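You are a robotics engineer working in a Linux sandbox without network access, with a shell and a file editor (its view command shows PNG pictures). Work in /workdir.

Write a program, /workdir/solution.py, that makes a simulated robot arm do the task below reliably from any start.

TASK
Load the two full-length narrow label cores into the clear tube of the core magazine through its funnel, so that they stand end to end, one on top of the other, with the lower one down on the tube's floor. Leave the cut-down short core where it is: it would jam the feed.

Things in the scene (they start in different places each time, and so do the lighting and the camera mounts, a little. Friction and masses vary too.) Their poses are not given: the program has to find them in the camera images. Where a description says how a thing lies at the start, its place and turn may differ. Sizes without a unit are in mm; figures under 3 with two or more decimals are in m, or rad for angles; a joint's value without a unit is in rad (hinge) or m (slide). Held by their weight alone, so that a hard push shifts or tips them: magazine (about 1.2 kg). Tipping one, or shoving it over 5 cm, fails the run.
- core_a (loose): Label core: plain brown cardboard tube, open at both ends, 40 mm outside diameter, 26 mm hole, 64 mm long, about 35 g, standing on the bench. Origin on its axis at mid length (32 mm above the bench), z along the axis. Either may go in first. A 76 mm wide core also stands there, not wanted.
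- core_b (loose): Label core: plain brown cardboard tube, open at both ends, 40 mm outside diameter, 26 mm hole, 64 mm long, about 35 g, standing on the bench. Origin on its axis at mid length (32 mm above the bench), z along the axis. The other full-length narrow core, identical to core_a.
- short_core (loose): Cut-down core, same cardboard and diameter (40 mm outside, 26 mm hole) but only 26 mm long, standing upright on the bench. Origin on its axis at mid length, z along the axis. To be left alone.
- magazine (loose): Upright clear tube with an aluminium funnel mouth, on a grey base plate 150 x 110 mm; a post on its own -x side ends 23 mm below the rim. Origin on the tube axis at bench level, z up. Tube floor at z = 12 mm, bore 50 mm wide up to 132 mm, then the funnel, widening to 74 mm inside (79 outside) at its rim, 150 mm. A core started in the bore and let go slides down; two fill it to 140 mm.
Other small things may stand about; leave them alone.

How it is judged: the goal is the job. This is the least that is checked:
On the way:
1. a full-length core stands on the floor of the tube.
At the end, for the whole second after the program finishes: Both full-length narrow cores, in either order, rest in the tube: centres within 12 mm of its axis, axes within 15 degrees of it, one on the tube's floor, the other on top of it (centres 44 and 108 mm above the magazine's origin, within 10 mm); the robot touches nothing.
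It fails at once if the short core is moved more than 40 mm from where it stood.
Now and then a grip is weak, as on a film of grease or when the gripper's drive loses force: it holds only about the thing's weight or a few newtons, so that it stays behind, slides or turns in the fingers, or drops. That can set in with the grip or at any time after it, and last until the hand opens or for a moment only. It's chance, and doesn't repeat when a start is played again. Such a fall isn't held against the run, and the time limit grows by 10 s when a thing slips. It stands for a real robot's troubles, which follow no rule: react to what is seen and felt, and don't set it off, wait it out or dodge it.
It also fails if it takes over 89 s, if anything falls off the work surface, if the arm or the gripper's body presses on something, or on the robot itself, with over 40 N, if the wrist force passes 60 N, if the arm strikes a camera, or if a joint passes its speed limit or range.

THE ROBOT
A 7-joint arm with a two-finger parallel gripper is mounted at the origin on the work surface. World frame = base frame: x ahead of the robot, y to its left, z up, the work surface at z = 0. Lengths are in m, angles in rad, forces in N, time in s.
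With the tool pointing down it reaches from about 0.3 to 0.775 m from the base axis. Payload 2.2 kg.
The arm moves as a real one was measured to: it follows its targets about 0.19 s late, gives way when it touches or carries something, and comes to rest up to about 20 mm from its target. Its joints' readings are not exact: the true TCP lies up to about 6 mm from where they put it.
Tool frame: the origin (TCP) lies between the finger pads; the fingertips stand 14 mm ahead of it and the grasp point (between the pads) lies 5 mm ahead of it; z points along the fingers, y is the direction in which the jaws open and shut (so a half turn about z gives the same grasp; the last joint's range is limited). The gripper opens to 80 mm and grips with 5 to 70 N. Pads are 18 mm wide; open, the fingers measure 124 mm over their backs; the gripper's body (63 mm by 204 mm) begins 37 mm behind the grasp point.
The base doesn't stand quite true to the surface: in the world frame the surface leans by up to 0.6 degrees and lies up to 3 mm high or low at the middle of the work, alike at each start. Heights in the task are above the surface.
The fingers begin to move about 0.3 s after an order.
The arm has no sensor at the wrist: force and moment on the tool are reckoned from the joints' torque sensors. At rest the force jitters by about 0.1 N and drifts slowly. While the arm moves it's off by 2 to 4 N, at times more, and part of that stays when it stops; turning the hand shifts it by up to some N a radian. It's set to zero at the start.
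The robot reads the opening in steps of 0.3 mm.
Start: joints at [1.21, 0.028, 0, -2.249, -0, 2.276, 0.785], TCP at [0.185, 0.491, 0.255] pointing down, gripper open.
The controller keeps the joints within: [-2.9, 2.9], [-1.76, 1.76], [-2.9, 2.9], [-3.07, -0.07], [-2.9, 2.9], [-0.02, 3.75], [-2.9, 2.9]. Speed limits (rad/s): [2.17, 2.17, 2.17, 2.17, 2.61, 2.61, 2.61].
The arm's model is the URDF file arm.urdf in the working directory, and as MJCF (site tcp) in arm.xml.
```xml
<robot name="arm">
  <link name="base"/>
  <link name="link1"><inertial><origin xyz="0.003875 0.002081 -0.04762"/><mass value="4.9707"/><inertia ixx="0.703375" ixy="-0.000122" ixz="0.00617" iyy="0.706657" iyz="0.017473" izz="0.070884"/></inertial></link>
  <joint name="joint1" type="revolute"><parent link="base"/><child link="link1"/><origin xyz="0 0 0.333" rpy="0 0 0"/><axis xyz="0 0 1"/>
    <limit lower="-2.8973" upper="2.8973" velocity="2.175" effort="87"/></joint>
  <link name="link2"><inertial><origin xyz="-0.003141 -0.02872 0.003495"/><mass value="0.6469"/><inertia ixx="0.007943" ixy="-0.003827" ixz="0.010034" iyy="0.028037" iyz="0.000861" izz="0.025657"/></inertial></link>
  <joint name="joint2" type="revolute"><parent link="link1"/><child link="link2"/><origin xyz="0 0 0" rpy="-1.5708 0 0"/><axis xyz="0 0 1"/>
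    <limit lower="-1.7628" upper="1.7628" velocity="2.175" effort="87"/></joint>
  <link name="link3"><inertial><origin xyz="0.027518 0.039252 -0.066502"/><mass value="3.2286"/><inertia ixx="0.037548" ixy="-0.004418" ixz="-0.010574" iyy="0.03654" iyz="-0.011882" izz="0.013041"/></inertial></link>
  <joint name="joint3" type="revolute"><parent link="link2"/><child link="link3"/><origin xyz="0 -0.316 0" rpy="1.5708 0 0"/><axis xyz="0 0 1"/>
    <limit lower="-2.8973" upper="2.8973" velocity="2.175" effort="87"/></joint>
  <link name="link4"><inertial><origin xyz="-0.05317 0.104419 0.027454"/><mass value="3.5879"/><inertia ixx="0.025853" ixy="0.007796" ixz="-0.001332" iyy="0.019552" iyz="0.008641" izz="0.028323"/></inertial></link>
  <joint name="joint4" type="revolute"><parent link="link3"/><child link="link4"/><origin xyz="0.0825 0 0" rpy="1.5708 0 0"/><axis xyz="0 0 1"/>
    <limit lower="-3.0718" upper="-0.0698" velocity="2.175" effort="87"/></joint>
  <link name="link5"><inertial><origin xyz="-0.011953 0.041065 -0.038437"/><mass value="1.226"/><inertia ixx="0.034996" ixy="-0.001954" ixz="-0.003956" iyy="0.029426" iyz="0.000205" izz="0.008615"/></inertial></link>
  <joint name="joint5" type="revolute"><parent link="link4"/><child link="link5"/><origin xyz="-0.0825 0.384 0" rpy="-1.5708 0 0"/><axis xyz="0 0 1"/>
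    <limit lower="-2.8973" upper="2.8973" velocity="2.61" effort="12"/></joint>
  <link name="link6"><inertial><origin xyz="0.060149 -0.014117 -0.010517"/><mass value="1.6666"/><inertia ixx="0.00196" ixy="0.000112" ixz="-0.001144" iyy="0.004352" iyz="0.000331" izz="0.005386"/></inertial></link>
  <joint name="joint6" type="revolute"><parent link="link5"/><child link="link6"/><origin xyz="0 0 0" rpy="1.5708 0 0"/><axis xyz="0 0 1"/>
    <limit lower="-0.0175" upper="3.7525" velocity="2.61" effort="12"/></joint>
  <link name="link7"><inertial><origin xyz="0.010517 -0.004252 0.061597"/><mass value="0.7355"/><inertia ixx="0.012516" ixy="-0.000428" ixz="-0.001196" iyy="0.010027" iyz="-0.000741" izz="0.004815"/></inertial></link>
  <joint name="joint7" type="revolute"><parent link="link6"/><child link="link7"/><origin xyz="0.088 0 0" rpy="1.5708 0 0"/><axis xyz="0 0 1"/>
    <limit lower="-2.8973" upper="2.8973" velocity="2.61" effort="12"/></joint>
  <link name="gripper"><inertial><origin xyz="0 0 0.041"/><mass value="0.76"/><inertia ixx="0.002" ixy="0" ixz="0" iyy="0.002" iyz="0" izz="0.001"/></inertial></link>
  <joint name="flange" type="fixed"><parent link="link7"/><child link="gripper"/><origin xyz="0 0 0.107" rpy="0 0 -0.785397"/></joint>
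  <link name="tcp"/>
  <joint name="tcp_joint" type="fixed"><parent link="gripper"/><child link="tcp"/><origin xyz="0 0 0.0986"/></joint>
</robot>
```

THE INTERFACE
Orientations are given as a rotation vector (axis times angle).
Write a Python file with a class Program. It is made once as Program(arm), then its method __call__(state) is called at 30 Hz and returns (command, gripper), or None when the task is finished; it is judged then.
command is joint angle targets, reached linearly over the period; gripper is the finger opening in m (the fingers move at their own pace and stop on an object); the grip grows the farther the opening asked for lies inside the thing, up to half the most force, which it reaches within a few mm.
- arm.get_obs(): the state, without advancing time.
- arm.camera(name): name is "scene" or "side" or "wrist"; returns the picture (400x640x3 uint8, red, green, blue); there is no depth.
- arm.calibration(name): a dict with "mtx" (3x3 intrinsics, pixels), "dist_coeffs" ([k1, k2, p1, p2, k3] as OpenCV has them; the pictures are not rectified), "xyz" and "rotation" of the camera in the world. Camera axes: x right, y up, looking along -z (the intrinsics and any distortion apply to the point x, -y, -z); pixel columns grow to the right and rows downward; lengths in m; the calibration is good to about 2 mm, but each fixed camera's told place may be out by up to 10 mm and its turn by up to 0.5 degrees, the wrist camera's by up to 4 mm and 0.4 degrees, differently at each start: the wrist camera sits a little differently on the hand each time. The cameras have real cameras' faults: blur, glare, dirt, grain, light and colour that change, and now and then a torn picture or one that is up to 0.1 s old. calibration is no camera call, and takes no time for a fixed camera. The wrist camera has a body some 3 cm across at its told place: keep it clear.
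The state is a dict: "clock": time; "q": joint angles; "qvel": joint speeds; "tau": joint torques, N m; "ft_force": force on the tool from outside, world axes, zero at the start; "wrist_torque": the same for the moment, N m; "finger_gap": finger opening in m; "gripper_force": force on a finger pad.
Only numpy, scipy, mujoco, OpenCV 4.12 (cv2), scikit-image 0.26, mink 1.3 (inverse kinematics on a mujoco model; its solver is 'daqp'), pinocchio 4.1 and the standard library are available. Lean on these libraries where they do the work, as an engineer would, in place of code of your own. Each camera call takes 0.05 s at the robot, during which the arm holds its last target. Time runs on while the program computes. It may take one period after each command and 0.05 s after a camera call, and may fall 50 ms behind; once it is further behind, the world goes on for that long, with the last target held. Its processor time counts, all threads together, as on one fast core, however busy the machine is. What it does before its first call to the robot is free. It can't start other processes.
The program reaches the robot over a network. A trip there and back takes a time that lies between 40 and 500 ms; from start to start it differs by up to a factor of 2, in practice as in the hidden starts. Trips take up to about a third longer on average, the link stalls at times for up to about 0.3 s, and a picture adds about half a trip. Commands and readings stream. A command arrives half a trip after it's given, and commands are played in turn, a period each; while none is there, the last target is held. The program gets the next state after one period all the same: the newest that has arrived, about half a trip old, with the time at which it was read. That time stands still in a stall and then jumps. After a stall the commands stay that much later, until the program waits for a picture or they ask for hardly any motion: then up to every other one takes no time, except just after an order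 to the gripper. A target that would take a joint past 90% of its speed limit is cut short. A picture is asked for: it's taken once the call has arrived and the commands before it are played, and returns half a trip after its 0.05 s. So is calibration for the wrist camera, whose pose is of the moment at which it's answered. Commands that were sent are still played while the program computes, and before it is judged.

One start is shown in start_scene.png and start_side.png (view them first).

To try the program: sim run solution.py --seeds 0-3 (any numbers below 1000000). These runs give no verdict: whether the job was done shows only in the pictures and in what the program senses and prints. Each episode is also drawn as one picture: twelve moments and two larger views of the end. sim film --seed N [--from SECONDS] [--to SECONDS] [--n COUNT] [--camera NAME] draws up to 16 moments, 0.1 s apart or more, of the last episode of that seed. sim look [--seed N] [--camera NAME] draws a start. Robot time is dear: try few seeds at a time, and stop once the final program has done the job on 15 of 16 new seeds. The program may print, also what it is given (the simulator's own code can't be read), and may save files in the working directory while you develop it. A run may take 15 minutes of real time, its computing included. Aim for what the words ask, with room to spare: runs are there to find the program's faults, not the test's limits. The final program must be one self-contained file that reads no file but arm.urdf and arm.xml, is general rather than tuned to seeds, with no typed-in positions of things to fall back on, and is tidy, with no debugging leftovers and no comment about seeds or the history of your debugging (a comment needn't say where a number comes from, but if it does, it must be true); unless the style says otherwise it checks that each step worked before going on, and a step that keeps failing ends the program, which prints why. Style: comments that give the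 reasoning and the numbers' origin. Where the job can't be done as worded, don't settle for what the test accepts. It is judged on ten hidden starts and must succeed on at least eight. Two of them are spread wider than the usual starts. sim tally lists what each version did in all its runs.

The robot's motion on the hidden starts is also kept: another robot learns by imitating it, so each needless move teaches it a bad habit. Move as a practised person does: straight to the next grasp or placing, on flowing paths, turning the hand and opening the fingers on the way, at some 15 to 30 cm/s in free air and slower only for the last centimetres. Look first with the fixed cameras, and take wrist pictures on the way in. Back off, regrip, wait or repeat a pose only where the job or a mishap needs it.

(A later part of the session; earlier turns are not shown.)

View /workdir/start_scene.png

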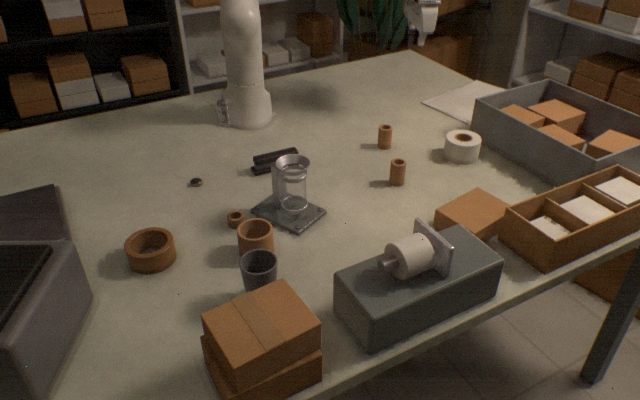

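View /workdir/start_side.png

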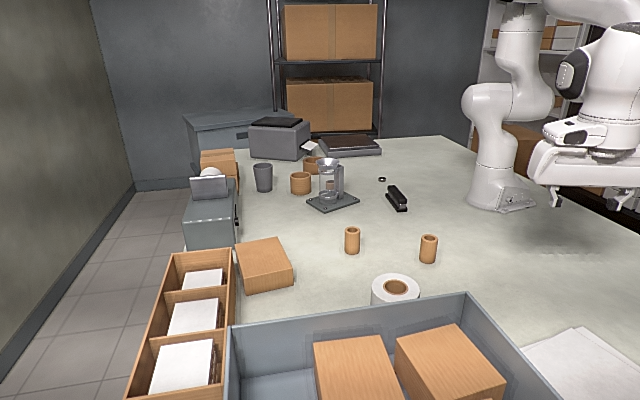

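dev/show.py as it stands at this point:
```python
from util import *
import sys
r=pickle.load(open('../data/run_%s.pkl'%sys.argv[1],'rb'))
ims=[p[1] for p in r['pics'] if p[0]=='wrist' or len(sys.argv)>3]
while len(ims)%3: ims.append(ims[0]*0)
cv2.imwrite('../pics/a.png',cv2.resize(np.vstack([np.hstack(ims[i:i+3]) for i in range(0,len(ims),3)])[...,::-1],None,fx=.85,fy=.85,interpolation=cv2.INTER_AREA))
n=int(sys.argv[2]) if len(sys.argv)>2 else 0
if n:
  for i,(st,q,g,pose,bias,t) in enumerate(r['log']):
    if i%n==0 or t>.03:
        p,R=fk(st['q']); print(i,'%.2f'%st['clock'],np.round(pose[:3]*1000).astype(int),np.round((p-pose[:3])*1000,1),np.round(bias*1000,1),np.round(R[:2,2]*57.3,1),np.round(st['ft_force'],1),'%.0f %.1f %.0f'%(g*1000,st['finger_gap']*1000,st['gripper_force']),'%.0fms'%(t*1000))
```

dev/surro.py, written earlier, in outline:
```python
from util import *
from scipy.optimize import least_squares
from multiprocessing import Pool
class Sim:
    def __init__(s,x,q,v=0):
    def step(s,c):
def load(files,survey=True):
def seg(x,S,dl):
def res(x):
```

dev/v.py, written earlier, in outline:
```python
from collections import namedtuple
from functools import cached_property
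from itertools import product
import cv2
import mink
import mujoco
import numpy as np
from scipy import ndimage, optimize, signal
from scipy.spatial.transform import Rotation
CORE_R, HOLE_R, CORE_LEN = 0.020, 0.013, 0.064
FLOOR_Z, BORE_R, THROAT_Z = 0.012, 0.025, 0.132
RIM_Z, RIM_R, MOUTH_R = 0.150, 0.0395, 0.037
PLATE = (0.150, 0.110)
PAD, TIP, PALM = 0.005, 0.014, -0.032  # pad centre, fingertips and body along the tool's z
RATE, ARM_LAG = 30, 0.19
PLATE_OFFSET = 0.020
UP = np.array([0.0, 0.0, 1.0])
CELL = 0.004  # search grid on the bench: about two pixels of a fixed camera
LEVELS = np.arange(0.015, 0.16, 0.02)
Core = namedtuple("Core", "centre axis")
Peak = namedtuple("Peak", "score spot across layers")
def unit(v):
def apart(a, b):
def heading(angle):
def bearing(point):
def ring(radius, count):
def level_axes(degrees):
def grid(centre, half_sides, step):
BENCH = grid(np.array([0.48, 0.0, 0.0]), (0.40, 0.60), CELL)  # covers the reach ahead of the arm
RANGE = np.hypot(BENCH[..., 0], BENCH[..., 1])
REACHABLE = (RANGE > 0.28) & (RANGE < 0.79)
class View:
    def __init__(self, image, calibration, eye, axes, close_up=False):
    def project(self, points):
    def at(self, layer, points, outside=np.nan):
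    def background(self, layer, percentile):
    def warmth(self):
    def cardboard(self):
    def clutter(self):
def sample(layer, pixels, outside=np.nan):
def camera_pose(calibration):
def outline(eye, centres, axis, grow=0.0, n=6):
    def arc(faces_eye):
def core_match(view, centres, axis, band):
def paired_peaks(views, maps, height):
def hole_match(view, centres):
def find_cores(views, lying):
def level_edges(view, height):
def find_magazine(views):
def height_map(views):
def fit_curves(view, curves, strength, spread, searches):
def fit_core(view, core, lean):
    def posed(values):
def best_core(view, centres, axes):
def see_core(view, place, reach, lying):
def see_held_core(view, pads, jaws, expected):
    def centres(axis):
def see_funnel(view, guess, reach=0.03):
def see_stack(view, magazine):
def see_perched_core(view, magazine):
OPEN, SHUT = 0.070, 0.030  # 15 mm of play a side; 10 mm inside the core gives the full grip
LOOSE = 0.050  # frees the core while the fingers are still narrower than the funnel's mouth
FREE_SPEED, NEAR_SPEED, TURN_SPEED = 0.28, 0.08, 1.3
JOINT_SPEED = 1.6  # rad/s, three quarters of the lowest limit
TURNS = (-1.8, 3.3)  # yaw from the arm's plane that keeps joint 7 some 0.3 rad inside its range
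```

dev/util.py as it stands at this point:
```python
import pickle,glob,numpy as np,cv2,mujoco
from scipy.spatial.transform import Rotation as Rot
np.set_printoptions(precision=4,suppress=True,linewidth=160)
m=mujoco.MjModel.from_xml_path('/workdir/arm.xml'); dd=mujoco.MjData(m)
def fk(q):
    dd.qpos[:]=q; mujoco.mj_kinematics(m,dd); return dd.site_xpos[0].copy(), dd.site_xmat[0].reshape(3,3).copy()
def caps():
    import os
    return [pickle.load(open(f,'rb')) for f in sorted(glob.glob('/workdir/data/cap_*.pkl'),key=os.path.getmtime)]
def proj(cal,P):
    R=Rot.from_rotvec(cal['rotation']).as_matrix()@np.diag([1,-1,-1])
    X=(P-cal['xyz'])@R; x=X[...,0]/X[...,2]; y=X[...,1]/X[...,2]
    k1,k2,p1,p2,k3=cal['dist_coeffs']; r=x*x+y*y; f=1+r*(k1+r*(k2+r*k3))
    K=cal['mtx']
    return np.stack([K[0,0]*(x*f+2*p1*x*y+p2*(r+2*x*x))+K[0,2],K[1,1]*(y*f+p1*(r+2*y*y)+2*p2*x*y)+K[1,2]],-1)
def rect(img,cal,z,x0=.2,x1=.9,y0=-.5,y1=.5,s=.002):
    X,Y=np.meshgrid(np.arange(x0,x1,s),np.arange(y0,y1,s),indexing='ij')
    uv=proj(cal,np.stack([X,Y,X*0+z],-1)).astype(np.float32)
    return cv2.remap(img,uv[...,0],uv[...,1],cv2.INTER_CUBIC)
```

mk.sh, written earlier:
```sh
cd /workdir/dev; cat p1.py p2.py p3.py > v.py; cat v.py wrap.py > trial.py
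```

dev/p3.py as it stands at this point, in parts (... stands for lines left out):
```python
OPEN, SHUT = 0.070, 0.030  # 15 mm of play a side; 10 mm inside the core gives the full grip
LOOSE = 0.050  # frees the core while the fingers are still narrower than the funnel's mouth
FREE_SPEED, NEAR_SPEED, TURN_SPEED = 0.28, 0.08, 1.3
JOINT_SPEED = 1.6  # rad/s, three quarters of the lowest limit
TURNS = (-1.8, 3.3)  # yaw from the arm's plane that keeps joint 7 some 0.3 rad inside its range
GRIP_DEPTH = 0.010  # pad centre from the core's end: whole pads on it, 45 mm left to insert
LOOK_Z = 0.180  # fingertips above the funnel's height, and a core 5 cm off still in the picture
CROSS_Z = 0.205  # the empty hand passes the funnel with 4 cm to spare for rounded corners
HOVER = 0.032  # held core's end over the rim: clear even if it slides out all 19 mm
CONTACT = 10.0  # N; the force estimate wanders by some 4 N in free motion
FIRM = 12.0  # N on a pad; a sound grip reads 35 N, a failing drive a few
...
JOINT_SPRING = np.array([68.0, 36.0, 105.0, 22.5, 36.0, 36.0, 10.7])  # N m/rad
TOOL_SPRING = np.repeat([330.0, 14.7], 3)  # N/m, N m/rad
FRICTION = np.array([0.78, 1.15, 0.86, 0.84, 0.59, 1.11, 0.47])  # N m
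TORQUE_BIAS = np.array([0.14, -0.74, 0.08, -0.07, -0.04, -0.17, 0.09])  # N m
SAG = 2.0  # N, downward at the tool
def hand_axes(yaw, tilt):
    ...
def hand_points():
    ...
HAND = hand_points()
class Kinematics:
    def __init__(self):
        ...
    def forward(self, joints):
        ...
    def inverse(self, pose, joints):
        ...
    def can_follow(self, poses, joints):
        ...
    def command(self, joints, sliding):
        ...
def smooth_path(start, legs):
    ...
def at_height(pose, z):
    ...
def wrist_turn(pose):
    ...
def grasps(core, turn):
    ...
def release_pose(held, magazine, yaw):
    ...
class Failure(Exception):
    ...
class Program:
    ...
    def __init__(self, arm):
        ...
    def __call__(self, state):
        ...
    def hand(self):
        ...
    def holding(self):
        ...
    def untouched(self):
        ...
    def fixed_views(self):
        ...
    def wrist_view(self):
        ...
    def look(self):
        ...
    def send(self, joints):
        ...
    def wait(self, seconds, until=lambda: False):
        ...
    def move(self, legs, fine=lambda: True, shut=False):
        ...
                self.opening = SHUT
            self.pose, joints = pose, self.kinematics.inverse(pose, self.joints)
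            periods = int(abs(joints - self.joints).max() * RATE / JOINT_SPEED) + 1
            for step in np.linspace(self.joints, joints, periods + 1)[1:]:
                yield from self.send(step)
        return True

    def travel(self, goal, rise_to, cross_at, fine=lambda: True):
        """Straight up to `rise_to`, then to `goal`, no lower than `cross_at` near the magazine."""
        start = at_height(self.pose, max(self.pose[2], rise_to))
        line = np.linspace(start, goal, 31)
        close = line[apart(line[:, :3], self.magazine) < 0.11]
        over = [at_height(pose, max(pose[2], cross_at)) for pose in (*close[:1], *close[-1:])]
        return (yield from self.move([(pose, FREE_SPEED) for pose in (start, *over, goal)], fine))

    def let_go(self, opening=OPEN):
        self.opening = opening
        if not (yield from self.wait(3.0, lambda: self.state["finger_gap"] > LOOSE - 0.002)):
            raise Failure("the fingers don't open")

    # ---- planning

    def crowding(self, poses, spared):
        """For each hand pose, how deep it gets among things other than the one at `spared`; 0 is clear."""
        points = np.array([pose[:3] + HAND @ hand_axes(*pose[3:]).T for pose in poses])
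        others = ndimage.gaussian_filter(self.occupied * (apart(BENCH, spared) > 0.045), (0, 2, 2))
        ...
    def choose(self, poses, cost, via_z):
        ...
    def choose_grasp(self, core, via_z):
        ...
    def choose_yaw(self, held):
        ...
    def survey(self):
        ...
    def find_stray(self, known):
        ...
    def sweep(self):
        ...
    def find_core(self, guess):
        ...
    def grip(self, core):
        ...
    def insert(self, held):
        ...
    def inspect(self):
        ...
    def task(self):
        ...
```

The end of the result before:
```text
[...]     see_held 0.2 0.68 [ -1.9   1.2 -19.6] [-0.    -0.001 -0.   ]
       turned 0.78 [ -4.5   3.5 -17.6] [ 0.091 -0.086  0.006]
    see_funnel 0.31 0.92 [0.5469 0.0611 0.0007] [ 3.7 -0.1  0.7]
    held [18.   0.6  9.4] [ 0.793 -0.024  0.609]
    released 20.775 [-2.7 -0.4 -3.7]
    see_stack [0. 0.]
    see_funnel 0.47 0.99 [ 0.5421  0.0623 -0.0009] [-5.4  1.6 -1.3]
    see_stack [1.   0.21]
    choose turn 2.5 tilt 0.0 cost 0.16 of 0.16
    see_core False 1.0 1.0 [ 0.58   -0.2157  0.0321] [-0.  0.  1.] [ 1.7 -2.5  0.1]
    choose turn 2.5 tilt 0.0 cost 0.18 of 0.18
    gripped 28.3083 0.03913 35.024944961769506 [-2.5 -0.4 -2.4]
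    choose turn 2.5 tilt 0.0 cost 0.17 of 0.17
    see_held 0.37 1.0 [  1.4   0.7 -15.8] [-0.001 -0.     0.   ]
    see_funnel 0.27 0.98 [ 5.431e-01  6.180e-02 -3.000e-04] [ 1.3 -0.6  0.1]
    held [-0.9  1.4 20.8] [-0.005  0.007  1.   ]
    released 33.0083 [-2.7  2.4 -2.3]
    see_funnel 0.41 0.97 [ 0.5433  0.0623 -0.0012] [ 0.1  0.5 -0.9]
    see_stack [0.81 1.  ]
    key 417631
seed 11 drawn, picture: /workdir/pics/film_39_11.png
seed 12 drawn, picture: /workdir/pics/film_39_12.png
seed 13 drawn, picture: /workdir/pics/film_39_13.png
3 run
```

```bash
cd /workdir; sim film --seed 11 --from 12 --to 16 --n 6 --camera scene; sim film --seed 12 --from 11 --to 20 --n 12 --camera side; cd dev; python show.py 620097 2 | awk '($2>26 && $2<29.5) || ($2>16.5 && $2<18.5)'; python show.py 502347
```

View /workdir/pics/film_39_11.png

View /workdir/pics/film_39_12.png

```text
picture: /workdir/pics/part_0_11.png
picture: /workdir/pics/part_1_12.png
420 16.60 [612  62 229] [6.2 3.7 7.6] [0. 0. 0.] [-32.2 -37.3] [-2.7  0.3  0.5] 30 39.4 35 0ms
422 16.67 [609  60 223] [ 8.5  5.6 13.1] [0. 0. 0.] [-32.2 -37.3] [-2.7  0.6  0.6] 30 39.4 35 2ms
424 16.73 [607  59 217] [10.5  7.3 19. ] [0. 0. 0.] [-32.2 -37.3] [-2.5  0.4  0.7] 30 39.4 35 1ms
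426 16.78 [606  58 211] [11.7  8.3 24.6] [0. 0. 0.] [-32.2 -37.3] [-1.9  1.   1.6] 30 39.4 35 1ms
428 16.87 [605  57 206] [11.9  8.2 28.2] [0. 0. 0.] [-32.2 -37.4] [-2.5  0.7  2.1] 30 39.4 35 0ms
430 16.93 [605  57 200] [11.7  7.7 30.4] [0. 0. 0.] [-32.2 -37.3] [-1.7  0.8  2.1] 30 39.4 35 0ms
432 16.98 [605  57 195] [11.2  6.6 31.3] [0. 0. 0.] [-32.1 -37.3] [-2.3  0.5  1.1] 30 39.4 35 1ms
434 17.05 [605  57 190] [10.1  4.9 30.8] [0. 0. 0.] [-32.  -37.2] [-2.2 -0.1  0.9] 30 39.4 35 0ms
436 17.12 [605  57 185] [ 8.6  3.1 29.7] [0. 0. 0.] [-32.1 -37.2] [-2.8  0.2  0.3] 30 39.4 35 1ms
438 17.20 [605  57 181] [ 7.   1.  25.9] [0. 0. 0.] [-32.2 -37.1] [-2.3  0.  -1.5] 30 39.4 35 0ms
440 17.26 [605  57 178] [ 5.7 -0.1 23.4] [0. 0. 0.] [-32.2 -37.2] [-2.4  2.3  2. ] 30 39.4 35 1ms
442 17.32 [605  57 176] [ 4.2  0.4 21.5] [0. 0. 0.] [-32.4 -37.1] [-3.2  3.2  3.1] 30 39.4 35 3ms
444 17.38 [605  57 175] [ 3.8  1.5 20.1] [0. 0. 0.] [-32.3 -37.1] [-3.   2.2  0.8] 30 39.4 35 2ms
446 17.46 [605  57 175] [ 3.6  1.9 18.7] [0. 0. 0.] [-32.2 -37.1] [-2.4  3.5  7.1] 30 39.4 35 0ms
448 17.52 [605  57 175] [ 3.8  2.3 16.7] [0. 0. 0.] [-32.1 -37. ] [-2.7  1.7  1.1] 30 39.4 35 2ms
450 17.59 [605  57 175] [ 3.2  2.6 11.6] [0. 0. 0.] [-32.1 -37. ] [-1.5  1.7  1.4] 50 39.4 35 0ms
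452 17.64 [605  57 175] [3.  2.6 8.1] [0. 0. 0.] [-32.  -37.1] [-1.3  1.9  1.4] 50 39.4 35 0ms
454 17.73 [605  57 175] [2.9 2.5 3.5] [0. 0. 0.] [-32.  -37.2] [-1.2  2.5  1.2] 50 39.4 35 0ms
456 17.79 [605  57 175] [2.9 2.5 2.1] [0. 0. 0.] [-32.  -37.2] [-1.5  2.5  1.1] 50 39.4 35 1ms
458 17.83 [605  57 175] [2.8 2.5 1.7] [0. 0. 0.] [-32.  -37.2] [-1.6  2.1  0.9] 50 39.4 35 0ms
460 17.92 [605  57 175] [2.8 2.5 1.7] [0. 0. 0.] [-32.  -37.2] [-1.4  2.1  1.1] 50 39.4 35 0ms
462 17.98 [605  57 175] [2.8 2.5 1.7] [0. 0. 0.] [-32.  -37.2] [-1.7  2.1  1.1] 50 39.4 35 0ms
464 18.07 [605  57 175] [2.8 2.5 1.7] [0. 0. 0.] [-32.  -37.2] [-2.2  1.3  0.6] 50 39.7 4 0ms
466 18.13 [605  57 175] [2.8 2.3 1.7] [0. 0. 0.] [-32.  -37.2] [-3.  -0.   0.2] 50 43.9 0 1ms
468 18.19 [605  57 175] [2.8 2.1 1.6] [0. 0. 0.] [-32.  -37.2] [-3.2 -0.1  0.1] 50 48.2 0 31ms
676 26.02 [601  45 239] [-21.4 -88.9  -6.3] [0. 0. 0.] [ 0.1 -0.4] [-1.1  1.8 -0.3] 30 38.5 35 0ms
678 26.07 [603  55 239] [-21.4 -86.2  -3.4] [0. 0. 0.] [ 0.2 -0.4] [-2.   2.   0.1] 30 38.5 35 2ms
680 26.14 [605  60 239] [-19.6 -75.2  -0.2] [0. 0. 0.] [ 0.2 -0.4] [-0.8 -0.5  1. ] 30 38.5 35 0ms
682 26.23 [605  63 239] [-16.2 -56.3   2.4] [0. 0. 0.] [ 0.3 -0.4] [-1.9 -2.  -0.1] 30 38.5 35 0ms
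684 26.30 [605  63 239] [-12.6 -38.    3.4] [0. 0. 0.] [ 0.3 -0.3] [-1.5  0.1  0.2] 30 38.5 35 2ms
686 26.36 [605  63 239] [ -9.9 -24.4   3.4] [0. 0. 0.] [ 0.3 -0.3] [-2.9  1.   0.4] 30 38.5 35 0ms
688 26.41 [605  63 239] [ -7.8 -14.4   3. ] [0. 0. 0.] [ 0.3 -0.3] [-2.   1.  -0.5] 30 38.5 35 0ms
690 26.48 [605  63 239] [-5.2 -3.1  2. ] [0. 0. 0.] [ 0.3 -0.3] [-2.1  1.8 -0.4] 30 38.5 35 0ms
692 26.55 [605  63 239] [-3.3  2.7  0.9] [0. 0. 0.] [ 0.2 -0.3] [-1.9  1.  -0.3] 30 38.5 35 146ms
694 26.97 [605  63 239] [-0.7  2.7 -0.6] [0. 0. 0.] [ 0.2 -0.4] [-3.   1.3  0.3] 30 38.5 35 2ms
696 27.05 [605  63 238] [-0.7  2.9  0.5] [0. 0. 0.] [ 0.2 -0.4] [-3.   1.4  0.3] 30 38.5 35 0ms
698 27.12 [605  63 235] [-0.5  3.4  3.1] [0. 0. 0.] [ 0.2 -0.4] [-3.1  1.4  0.2] 30 38.5 35 0ms
700 27.18 [605  62 231] [-0.3  4.1  7.5] [0. 0. 0.] [ 0.2 -0.4] [-3.   1.4  0.3] 30 38.5 35 0ms
702 27.21 [605  61 225] [ 0.   5.1 13.4] [0. 0. 0.] [ 0.2 -0.4] [-2.8  1.5  0.1] 30 38.5 35 0ms
704 27.30 [604  60 218] [ 0.3  6.  20.1] [0. 0. 0.] [ 0.2 -0.4] [-2.7  1.6  0.1] 30 38.5 35 3ms
706 27.38 [604  59 211] [ 0.5  6.1 26.2] [0. 0. 0.] [ 0.1 -0.4] [-2.3  2.   0.3] 30 38.5 35 1ms
708 27.43 [604  59 205] [ 0.5  5.7 31.4] [0. 0. 0.] [ 0.  -0.4] [-2.6  1.5  0.4] 30 38.5 35 1ms
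710 27.50 [604  59 199] [ 0.3  4.5 34.5] [0. 0. 0.] [-0.  -0.4] [-2.1  2.   0.4] 30 38.5 35 0ms
712 27.57 [604  58 194] [ 0.2  3.1 36. ] [0. 0. 0.] [-0.1 -0.4] [-2.4  1.4  0.6] 30 38.5 35 1ms
714 27.64 [604  58 189] [-0.   1.7 35.4] [0. 0. 0.] [-0.1 -0.4] [-3.2  0.9  0.2] 30 38.5 35 0ms
716 27.70 [604  58 184] [-0.2  0.8 34.7] [0. 0. 0.] [-0.1 -0.3] [-3.6  1.3  1. ] 30 38.5 35 0ms
718 27.76 [604  58 180] [-0.5  0.1 32.7] [0. 0. 0.] [-0.1 -0.3] [-3.7  1.3  0.3] 30 38.5 35 0ms
720 27.82 [604  58 177] [-0.8 -0.4 28.5] [0. 0. 0.] [-0.1 -0.3] [-2.6  2.2  0.2] 30 38.5 35 0ms
722 27.88 [604  58 175] [-1.  -0.6 24.3] [0. 0. 0.] [-0.1 -0.3] [-3.   1.2 -0.2] 30 38.5 35 0ms
724 27.95 [604  58 175] [-1.1 -0.6 18.8] [0. 0. 0.] [-0.2 -0.3] [-3.2  1.4 -0.7] 30 38.5 35 1ms
726 28.04 [604  58 175] [-0.4 -0.2 12.6] [0. 0. 0.] [-0.  -0.3] [-3.6  3.2 10.8] 30 38.5 35 2ms
728 28.10 [604  58 175] [-0.2  0.1 10.3] [0. 0. 0.] [ 0.  -0.3] [-2. -0.  1.] 30 38.5 35 0ms
730 28.18 [604  58 178] [-0.4  0.1  4.3] [0. 0. 0.] [ 0.  -0.3] [-2.5  1.4  1.6] 30 38.5 35 0ms
732 28.23 [604  58 184] [-0.3  0.1 -4.5] [0. 0. 0.] [ 0.  -0.3] [-2.4  2.1  1.4] 30 38.5 35 0ms
734 28.30 [604  58 194] [ -0.2   0.1 -17. ] [0. 0. 0.] [-0.  -0.3] [-2.3  1.6  1.2] 30 38.5 35 0ms
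736 28.38 [604  58 206] [ -0.5   0.1 -30.8] [0. 0. 0.] [-0.1 -0.3] [-1.5  1.9  0.6] 30 38.5 35 1ms
738 28.44 [604  58 218] [ -0.4   0.1 -42.4] [0. 0. 0.] [-0.1 -0.3] [-2.   1.4  0.1] 30 38.5 35 3ms
740 28.52 [604  58 227] [  0.2   0.1 -50.2] [0. 0. 0.] [-0.  -0.3] [-2.6  0.8 -0.1] 30 38.5 35 2ms
742 28.58 [604  58 231] [  1.    0.2 -52.6] [0. 0. 0.] [ 0.1 -0.3] [-1.4  0.6 -0.2] 30 38.5 35 1ms
744 28.64 [604  58 233] [  1.6   0.2 -49.9] [0. 0. 0.] [ 0.  -0.3] [-1.2  0.8 -0.9] 30 38.5 35 2ms
746 28.70 [604  58 234] [  2.3   0.3 -43.3] [0. 0. 0.] [-0.  -0.3] [-1.3  0.3 -1.3] 30 38.5 35 1ms
748 28.77 [604  58 234] [  3.1   0.3 -31.1] [0. 0. 0.] [-0.  -0.3] [-1.   0.4 -1.1] 30 38.5 35 0ms
750 28.83 [604  58 234] [  3.5   0.3 -20.5] [0. 0. 0.] [ 0.1 -0.3] [-1.3  1.9 -0.2] 30 38.5 35 0ms
752 28.90 [604  58 234] [ 3.5  0.3 -9.4] [0. 0. 0.] [ 0.2 -0.3] [-2.3  1.8  0.9] 30 38.5 35 0ms
754 28.98 [604  58 234] [ 2.9  0.2 -0.2] [0. 0. 0.] [ 0.4 -0.3] [-1.3  2.   1. ] 30 38.5 35 480ms
```

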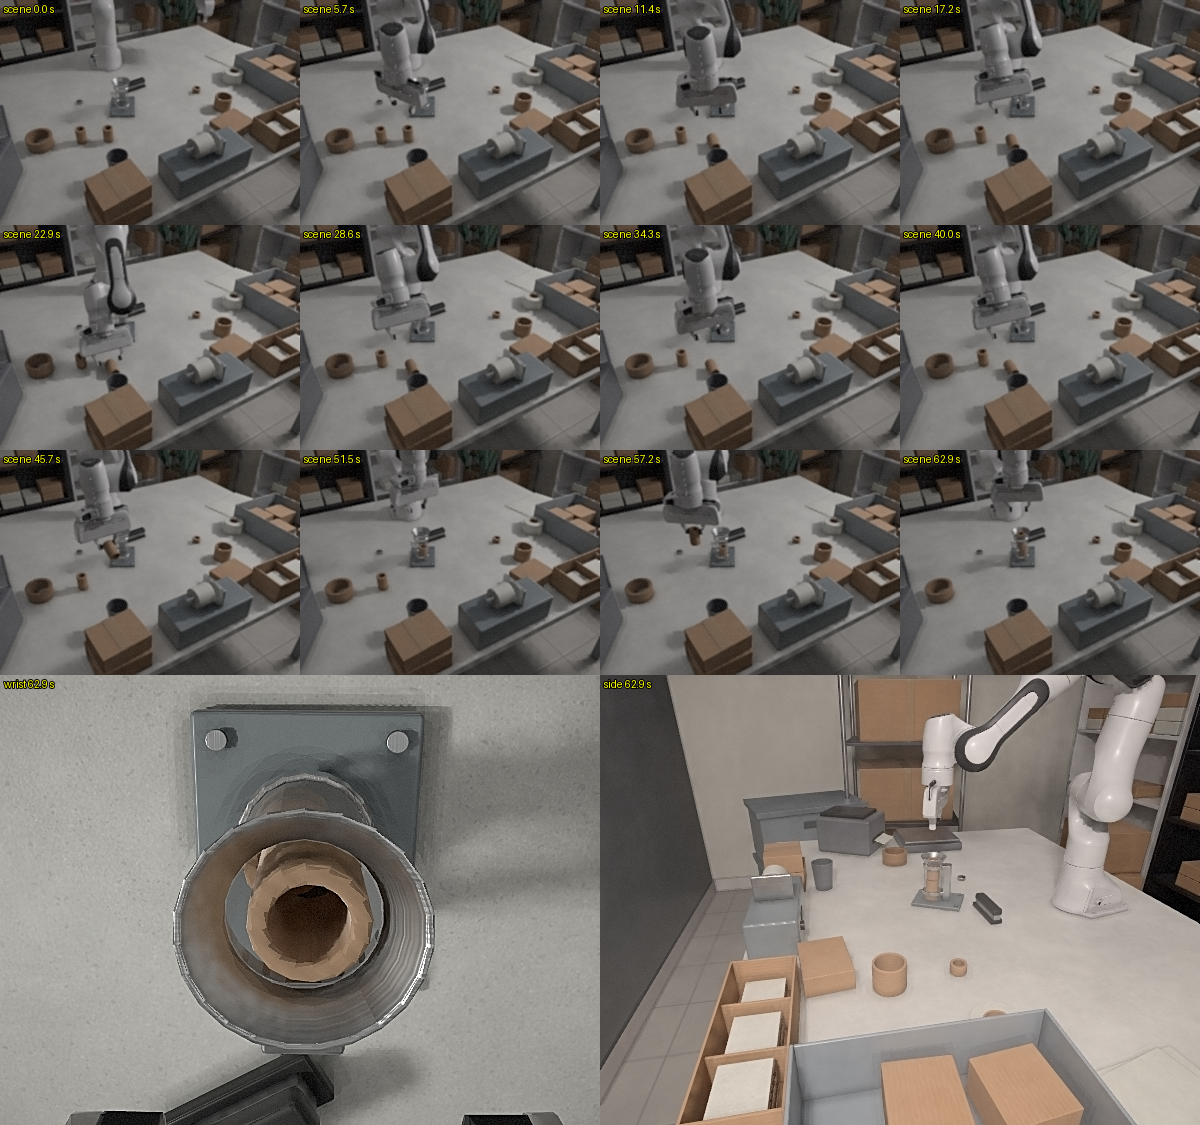

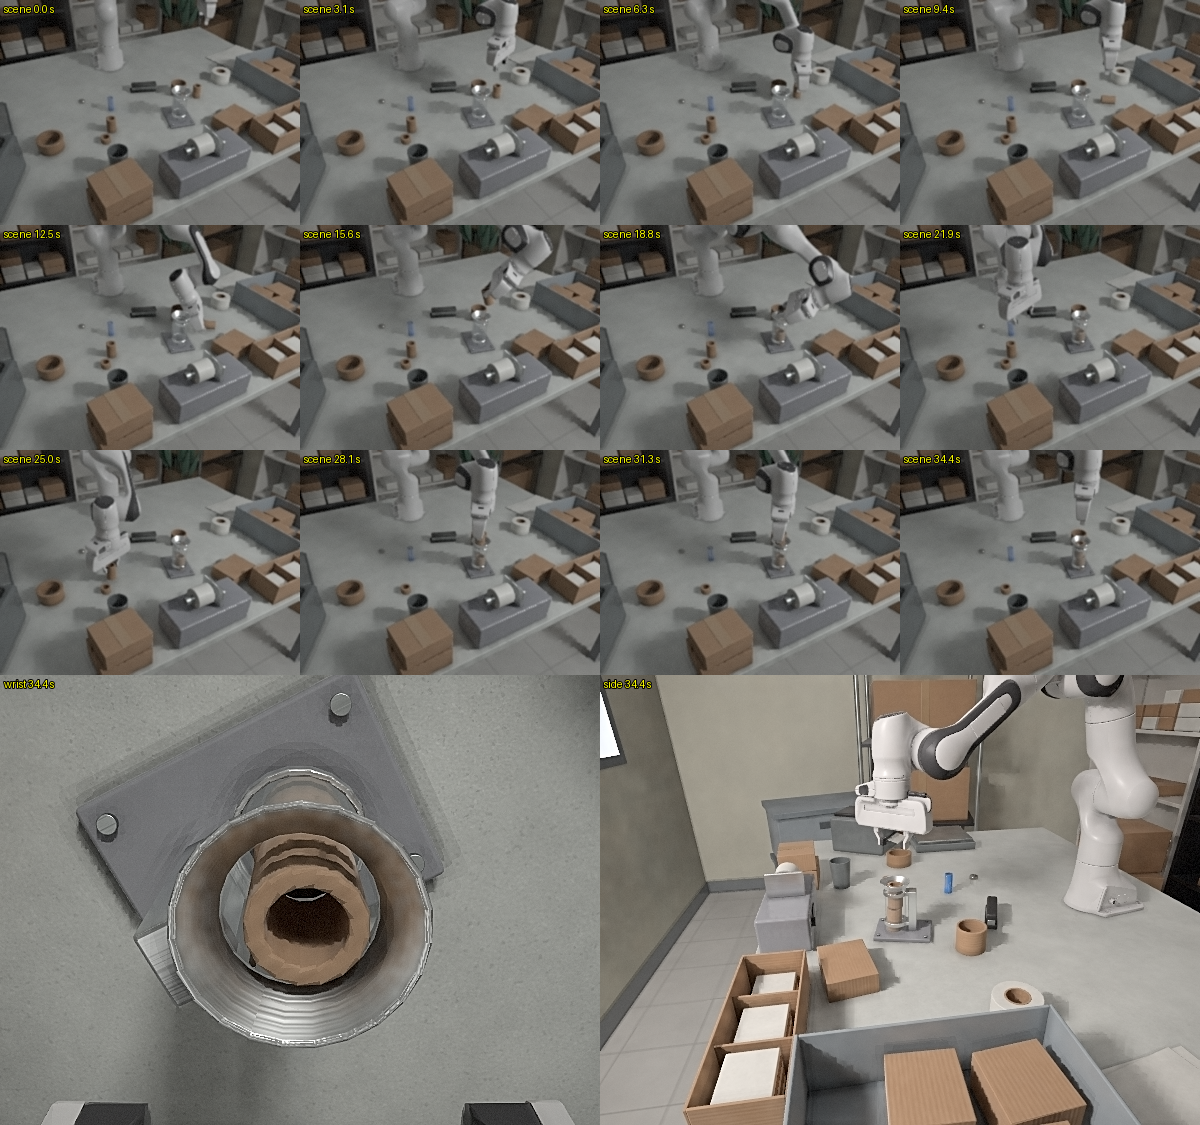

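```bash
cd /workdir/dev; python - <<'E'
def rep(a,b):
    global s
    assert a in s,a
    s=s.replace(a,b)
s=open('p3.py').read()
rep('''    def travel(self, goal, rise_to, cross_at, fine=lambda: True):
        """Straight up to `rise_to`, then to `goal`, no lower than `cross_at` near the magazine."""
        start = at_height(self.pose, max(self.pose[2], rise_to))
        line = np.linspace(start, goal, 31)
        close = line[apart(line[:, :3], self.magazine) < 0.11]
        over = [at_height(pose, max(pose[2], cross_at)) for pose in (*close[:1], *close[-1:])]
        return (yield from self.move([(pose, FREE_SPEED) for pose in (start, *over, goal)], fine))
''','''    def travel(self, goal, rise_to, cross_at, fine=lambda: True):
        """Straight up to `rise_to`, then to `goal`, no lower than `cross_at` near the magazine.

        A crossing ends by curving downward. The hand is then at rest sideways for the picture
        that follows, which may be 0.1 s older than the joint readings.
        """
        start = at_height(self.pose, max(self.pose[2], rise_to))
        top = at_height(goal, goal[2] + 0.018 * (apart(goal[:3], start[:3]) > 0.04))
        line = np.linspace(start, top, 31)
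        close = line[apart(line[:, :3], self.magazine) < 0.11]
        over = [at_height(pose, max(pose[2], cross_at)) for pose in (*close[:1], *close[-1:])]
        legs = [(pose, FREE_SPEED) for pose in (start, *over, top)] + [(goal, 0.12)]
        return (yield from self.move(legs, fine))
''')
open('p3.py','w').write(s)
E
sh mk.sh; cat trial.py - > probe.py <<'E'
    def let_go(s, opening=OPEN):
        if opening == LOOSE:
            c = s.pose.copy(); R = hand_axes(*c[3:]); yield from s.wait(.5); out = [(s.hand()[0] - c[:3]) @ R]; F = []; f0 = s.state['ft_force']
            for d in (R[:, 0], -R[:, 0], R[:, 1], -R[:, 1]):
                yield from s.move([(c + np.r_[.009 * d, 0, 0], .03)]); yield from s.wait(.5); out.append((s.hand()[0] - c[:3]) @ R); F.append((s.state['ft_force'] - f0) @ d)
            o = np.array(out) * 1000
            print('PROBE rest', o[0].round(1), 'x', o[1:3, 0].round(1), 'y', o[3:5, 1].round(1), 'centre', o[1:3, 0].mean().round(1), o[3:5, 1].mean().round(1), np.round(F, 1))
            yield from s.move([(c, .03)])
        yield from super().let_go(opening)
E
cd ..; sim run dev/probe.py --seeds 14-15 | grep -v -e choose -e see_core -e see_held
cd dev; cat > t7.py <<'E'
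from surro import *
import v; from v import *
X=np.load('x.npy')
def ep(seed,ff,leak):
    rg=np.random.default_rng(seed); P=Program(None); q=np.array([1.21,.033,0,-2.249,0,2.276,.785]); P.joints=q; P.pose=np.r_[fk(q)[0],1.21,0]; P.magazine=np.array([9,9,0.]); sim=Sim(X,q); C=[q,q]
    def run(g):
        for _ in g:
            P.sliding*=leak/.9; C.append(P.kinematics.command(P.joints,P.sliding*ff/.85)); a,b=C[-3:-1]
            for i in range(8): sim.step(a+(b-a)*(i+1)/8)
    out=[]
    for k in range(4):
        p=np.r_[rg.uniform(.45,.68),rg.uniform(-.35,.35)*(1,.3)[k%2],(.18,.238)[k%2],0,0]; p[3]=bearing(p)+rg.uniform(-.3,.3)
        run(P.travel(p,.18,.2)); run(P.wait(.19+.03)); a=sim.d.site_xpos[0].copy(); run(P.wait(.07)); dv=apart(a,sim.d.site_xpos[0]); run(P.wait(.3))
        g=p.copy(); g[:2]+=rg.normal(size=2)*.006; g[2]=(.058,.175)[k%2]
        run(P.move([(at_height(g,g[2]+.04),.12),(g,.08)] if k%2 else [(at_height(g,g[2]+.06),.22),(at_height(g,g[2]+.012),.18),(g,.08)])); run(P.wait(.6))
        out.append(np.r_[(sim.d.site_xpos[0]-g[:3])@hand_axes(bearing(g),0),dv]*1000)
    return out
def ev(a):
    o=np.vstack([ep(s,*a) for s in range(6)]); return '%s mean %s sd %s'%(a,o.mean(0).round(1),o.std(0).round(1))
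with Pool(4) as P: print('\n'.join(P.map(ev,[(.85,.9),(.7,.9),(.7,.98),(.85,.98),(1,.9),(.6,.95)])))
E
OMP_NUM_THREADS=1 python t7.py
```

```text
seed 14: ran (37.6 s, 0.51 s of it while the program computed)
  peaks (forces smoothed over 0.04 s; joint_speed as a share of its limit): {'wrist_N': 3.09, 'joint_speed': 0.31}
  printed:
    survey [0.47  0.032 0.   ] [(1.69, array([0.524, 0.169])), (1.03, array([ 0.5  , -0.365]))]
    gripped 5.5583 0.038528 35.00076304670074 [-0.9  0.1 -1.8]
    see_funnel 0.32 1.0 [ 4.642e-01  2.910e-02 -2.000e-04] [-6.1 -3.4 -0.2]
    held [ 3.   0.6 19.7] [0.001 0.002 1.   ]
    PROBE rest [-1.3 -1.3  1.2] x [ 6.6 -5.2] y [ 4.7 -6. ] centre 0.7 -0.6 [-2.4 -2.6 -3.5 -3.8]
    released 17.0833 [-0.   0.6  0.7]
    see_stack [0.77 0.21]
    gripped 22.1917 0.039431 35.00468532904051 [-1.7 -0.8 -2. ]
    see_funnel 0.34 0.98 [0.4631 0.0291 0.    ] [-1.1  0.   0.1]
    held [ 0.7  0.5 20.7] [-0.     0.004  1.   ]
    PROBE rest [-1.8 -0.3  1.2] x [ 6.9 -5.8] y [ 4.6 -7. ] centre 0.5 -1.2 [-2.3 -2.3 -1.9 -1.7]
    released 34.75 [0.3 1.2 0. ]
    see_funnel 0.39 0.99 [ 0.4642  0.0291 -0.0005] [ 1.  -0.  -0.5]
    see_stack [0.76 1.  ]
    key 863287
seed 15: ran (37.0 s, 0.53 s of it while the program computed)
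  peaks (forces smoothed over 0.04 s; joint_speed as a share of its limit): {'wrist_N': 2.73, 'joint_speed': 0.26}
  printed:
    survey [ 0.614 -0.008  0.   ] [(1.77, array([0.557, 0.291])), (0.81, array([ 0.616, -0.232]))]
    gripped 5.45 0.038829 35.01322739990428 [-0.8 -0.6 -1.8]
    see_funnel 0.31 0.97 [ 0.6173 -0.0071  0.0015] [3.5 0.8 1.5]
    held [ 2.6 -4.1 19.7] [-0.     0.005  1.   ]
    PROBE rest [-1.1 -0.2  1.5] x [ 7.  -4.4] y [ 4.3 -5.9] centre 1.3 -0.8 [-0.7 -4.5 -0.3 -4.2]
    released 17.9583 [-0.3  0.   0.5]
    see_stack [0.74 0.15]
    gripped 22.2083 0.038829 34.97784146340564 [-1.   0.  -1.7]
    see_funnel 0.29 0.99 [ 0.6176 -0.0077  0.0025] [ 0.6 -0.5  1.7]
    held [ 2.2 -3.8 20.7] [-0.002  0.005  1.   ]
    PROBE rest [-0.8 -0.   1.2] x [ 6.4 -4.6] y [ 3.8 -6.3] centre 0.9 -1.2 [-2.3 -2.  -1.5 -3.2]
    released 34.075 [-0.3  0.   0.6]
    see_funnel 0.4 0.95 [ 6.165e-01 -7.400e-03  1.000e-04] [-0.7  0.2 -1.6]
    see_stack [0.81 0.85]
    key 162412
seed 14 drawn, picture: /workdir/pics/film_41_14.png
seed 15 drawn, picture: /workdir/pics/film_41_15.png
2 run
(0.85, 0.9) mean [-0.9  0.1  1.6  0.2] sd [0.1 0.5 0.5 0.2]
(0.7, 0.9) mean [-1.3  0.1  0.7  0.3] sd [0.4 0.9 0.4 0.2]
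(0.7, 0.98) mean [-0.6  0.   0.9  0.2] sd [0.2 0.7 0.2 0.2]
(0.85, 0.98) mean [-0.2  0.   1.8  0.2] sd [0.6 0.5 0.2 0.2]
(1, 0.9) mean [-0.5  0.2  2.5  0.2] sd [0.4 0.5 0.5 0.2]
(0.6, 0.95) mean [-1.2  0.   0.3  0.2] sd [0.4 1.  0.3 0.2]
```

```bash
cd /workdir/dev; cat > t8.py <<'E'
from util import *
from v import *
import sys
ims=[]
for key in sys.argv[1:]:
    r=pickle.load(open(f'../data/run_{key}.pkl','rb'))
    for p in r['pics']:
        t,R=fk(p[2]['q'])
        if p[0]!='wrist' or p[2]['finger_gap']>.045 or R[2,2]<-.95: continue
        v=View(p[1],r['cal']['wrist'],t+R@r['mount'][0],R@r['mount'][1],True); a=p[1].copy()
        M=see_funnel(v,t*[1,1,0]); c=see_held_core(v,t+PAD*R[:,2],R[:,1],-UP)
        if M is not None:
          for R_,z in ((RIM_R,RIM_Z),(BORE_R,THROAT_Z)):
            for u in v.project(M+z*UP+ring(R_,48)): cv2.circle(a,tuple(u.astype(int).tolist()),1,(255,0,0),-1)
        if c:
          for u in v.project(outline(v.eye,*c,n=16)): cv2.circle(a,tuple(u.astype(int).tolist()),2,(0,255,0),-1)
        ims.append(a)
while len(ims)%2: ims.append(ims[0]*0)
cv2.imwrite('../pics/a.png',np.vstack([np.hstack(ims[i:i+2]) for i in range(0,len(ims),2)])[...,::-1])
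E
python t8.py 502347 620097 417631
```

View /workdir/pics/a.png

```text
see_funnel 0.18 0.73 [ 0.4323 -0.1175  0.0074] [-7.7  3.1  7.4]
see_held 0.42 0.85 [  6.2   1.8 -27.2] [-0.007  0.046  0.001]
see_funnel 0.15 0.87 [0.605  0.0584 0.0002] [-11.4  -6.9   0.2]
see_held 0.42 0.92 [  2.7   4.1 -23.7] [-0.004 -0.001  0.   ]
see_funnel 0.31 0.91 [0.5466 0.0608 0.0006] [ 8.9 -8.9  0.6]
see_held 0.2 0.71 [ -2.    1.2 -19.4] [-0.    -0.001  0.   ]
   turned 0.78 [ -4.5   3.5 -17.6] [ 0.071 -0.076  0.005]
```

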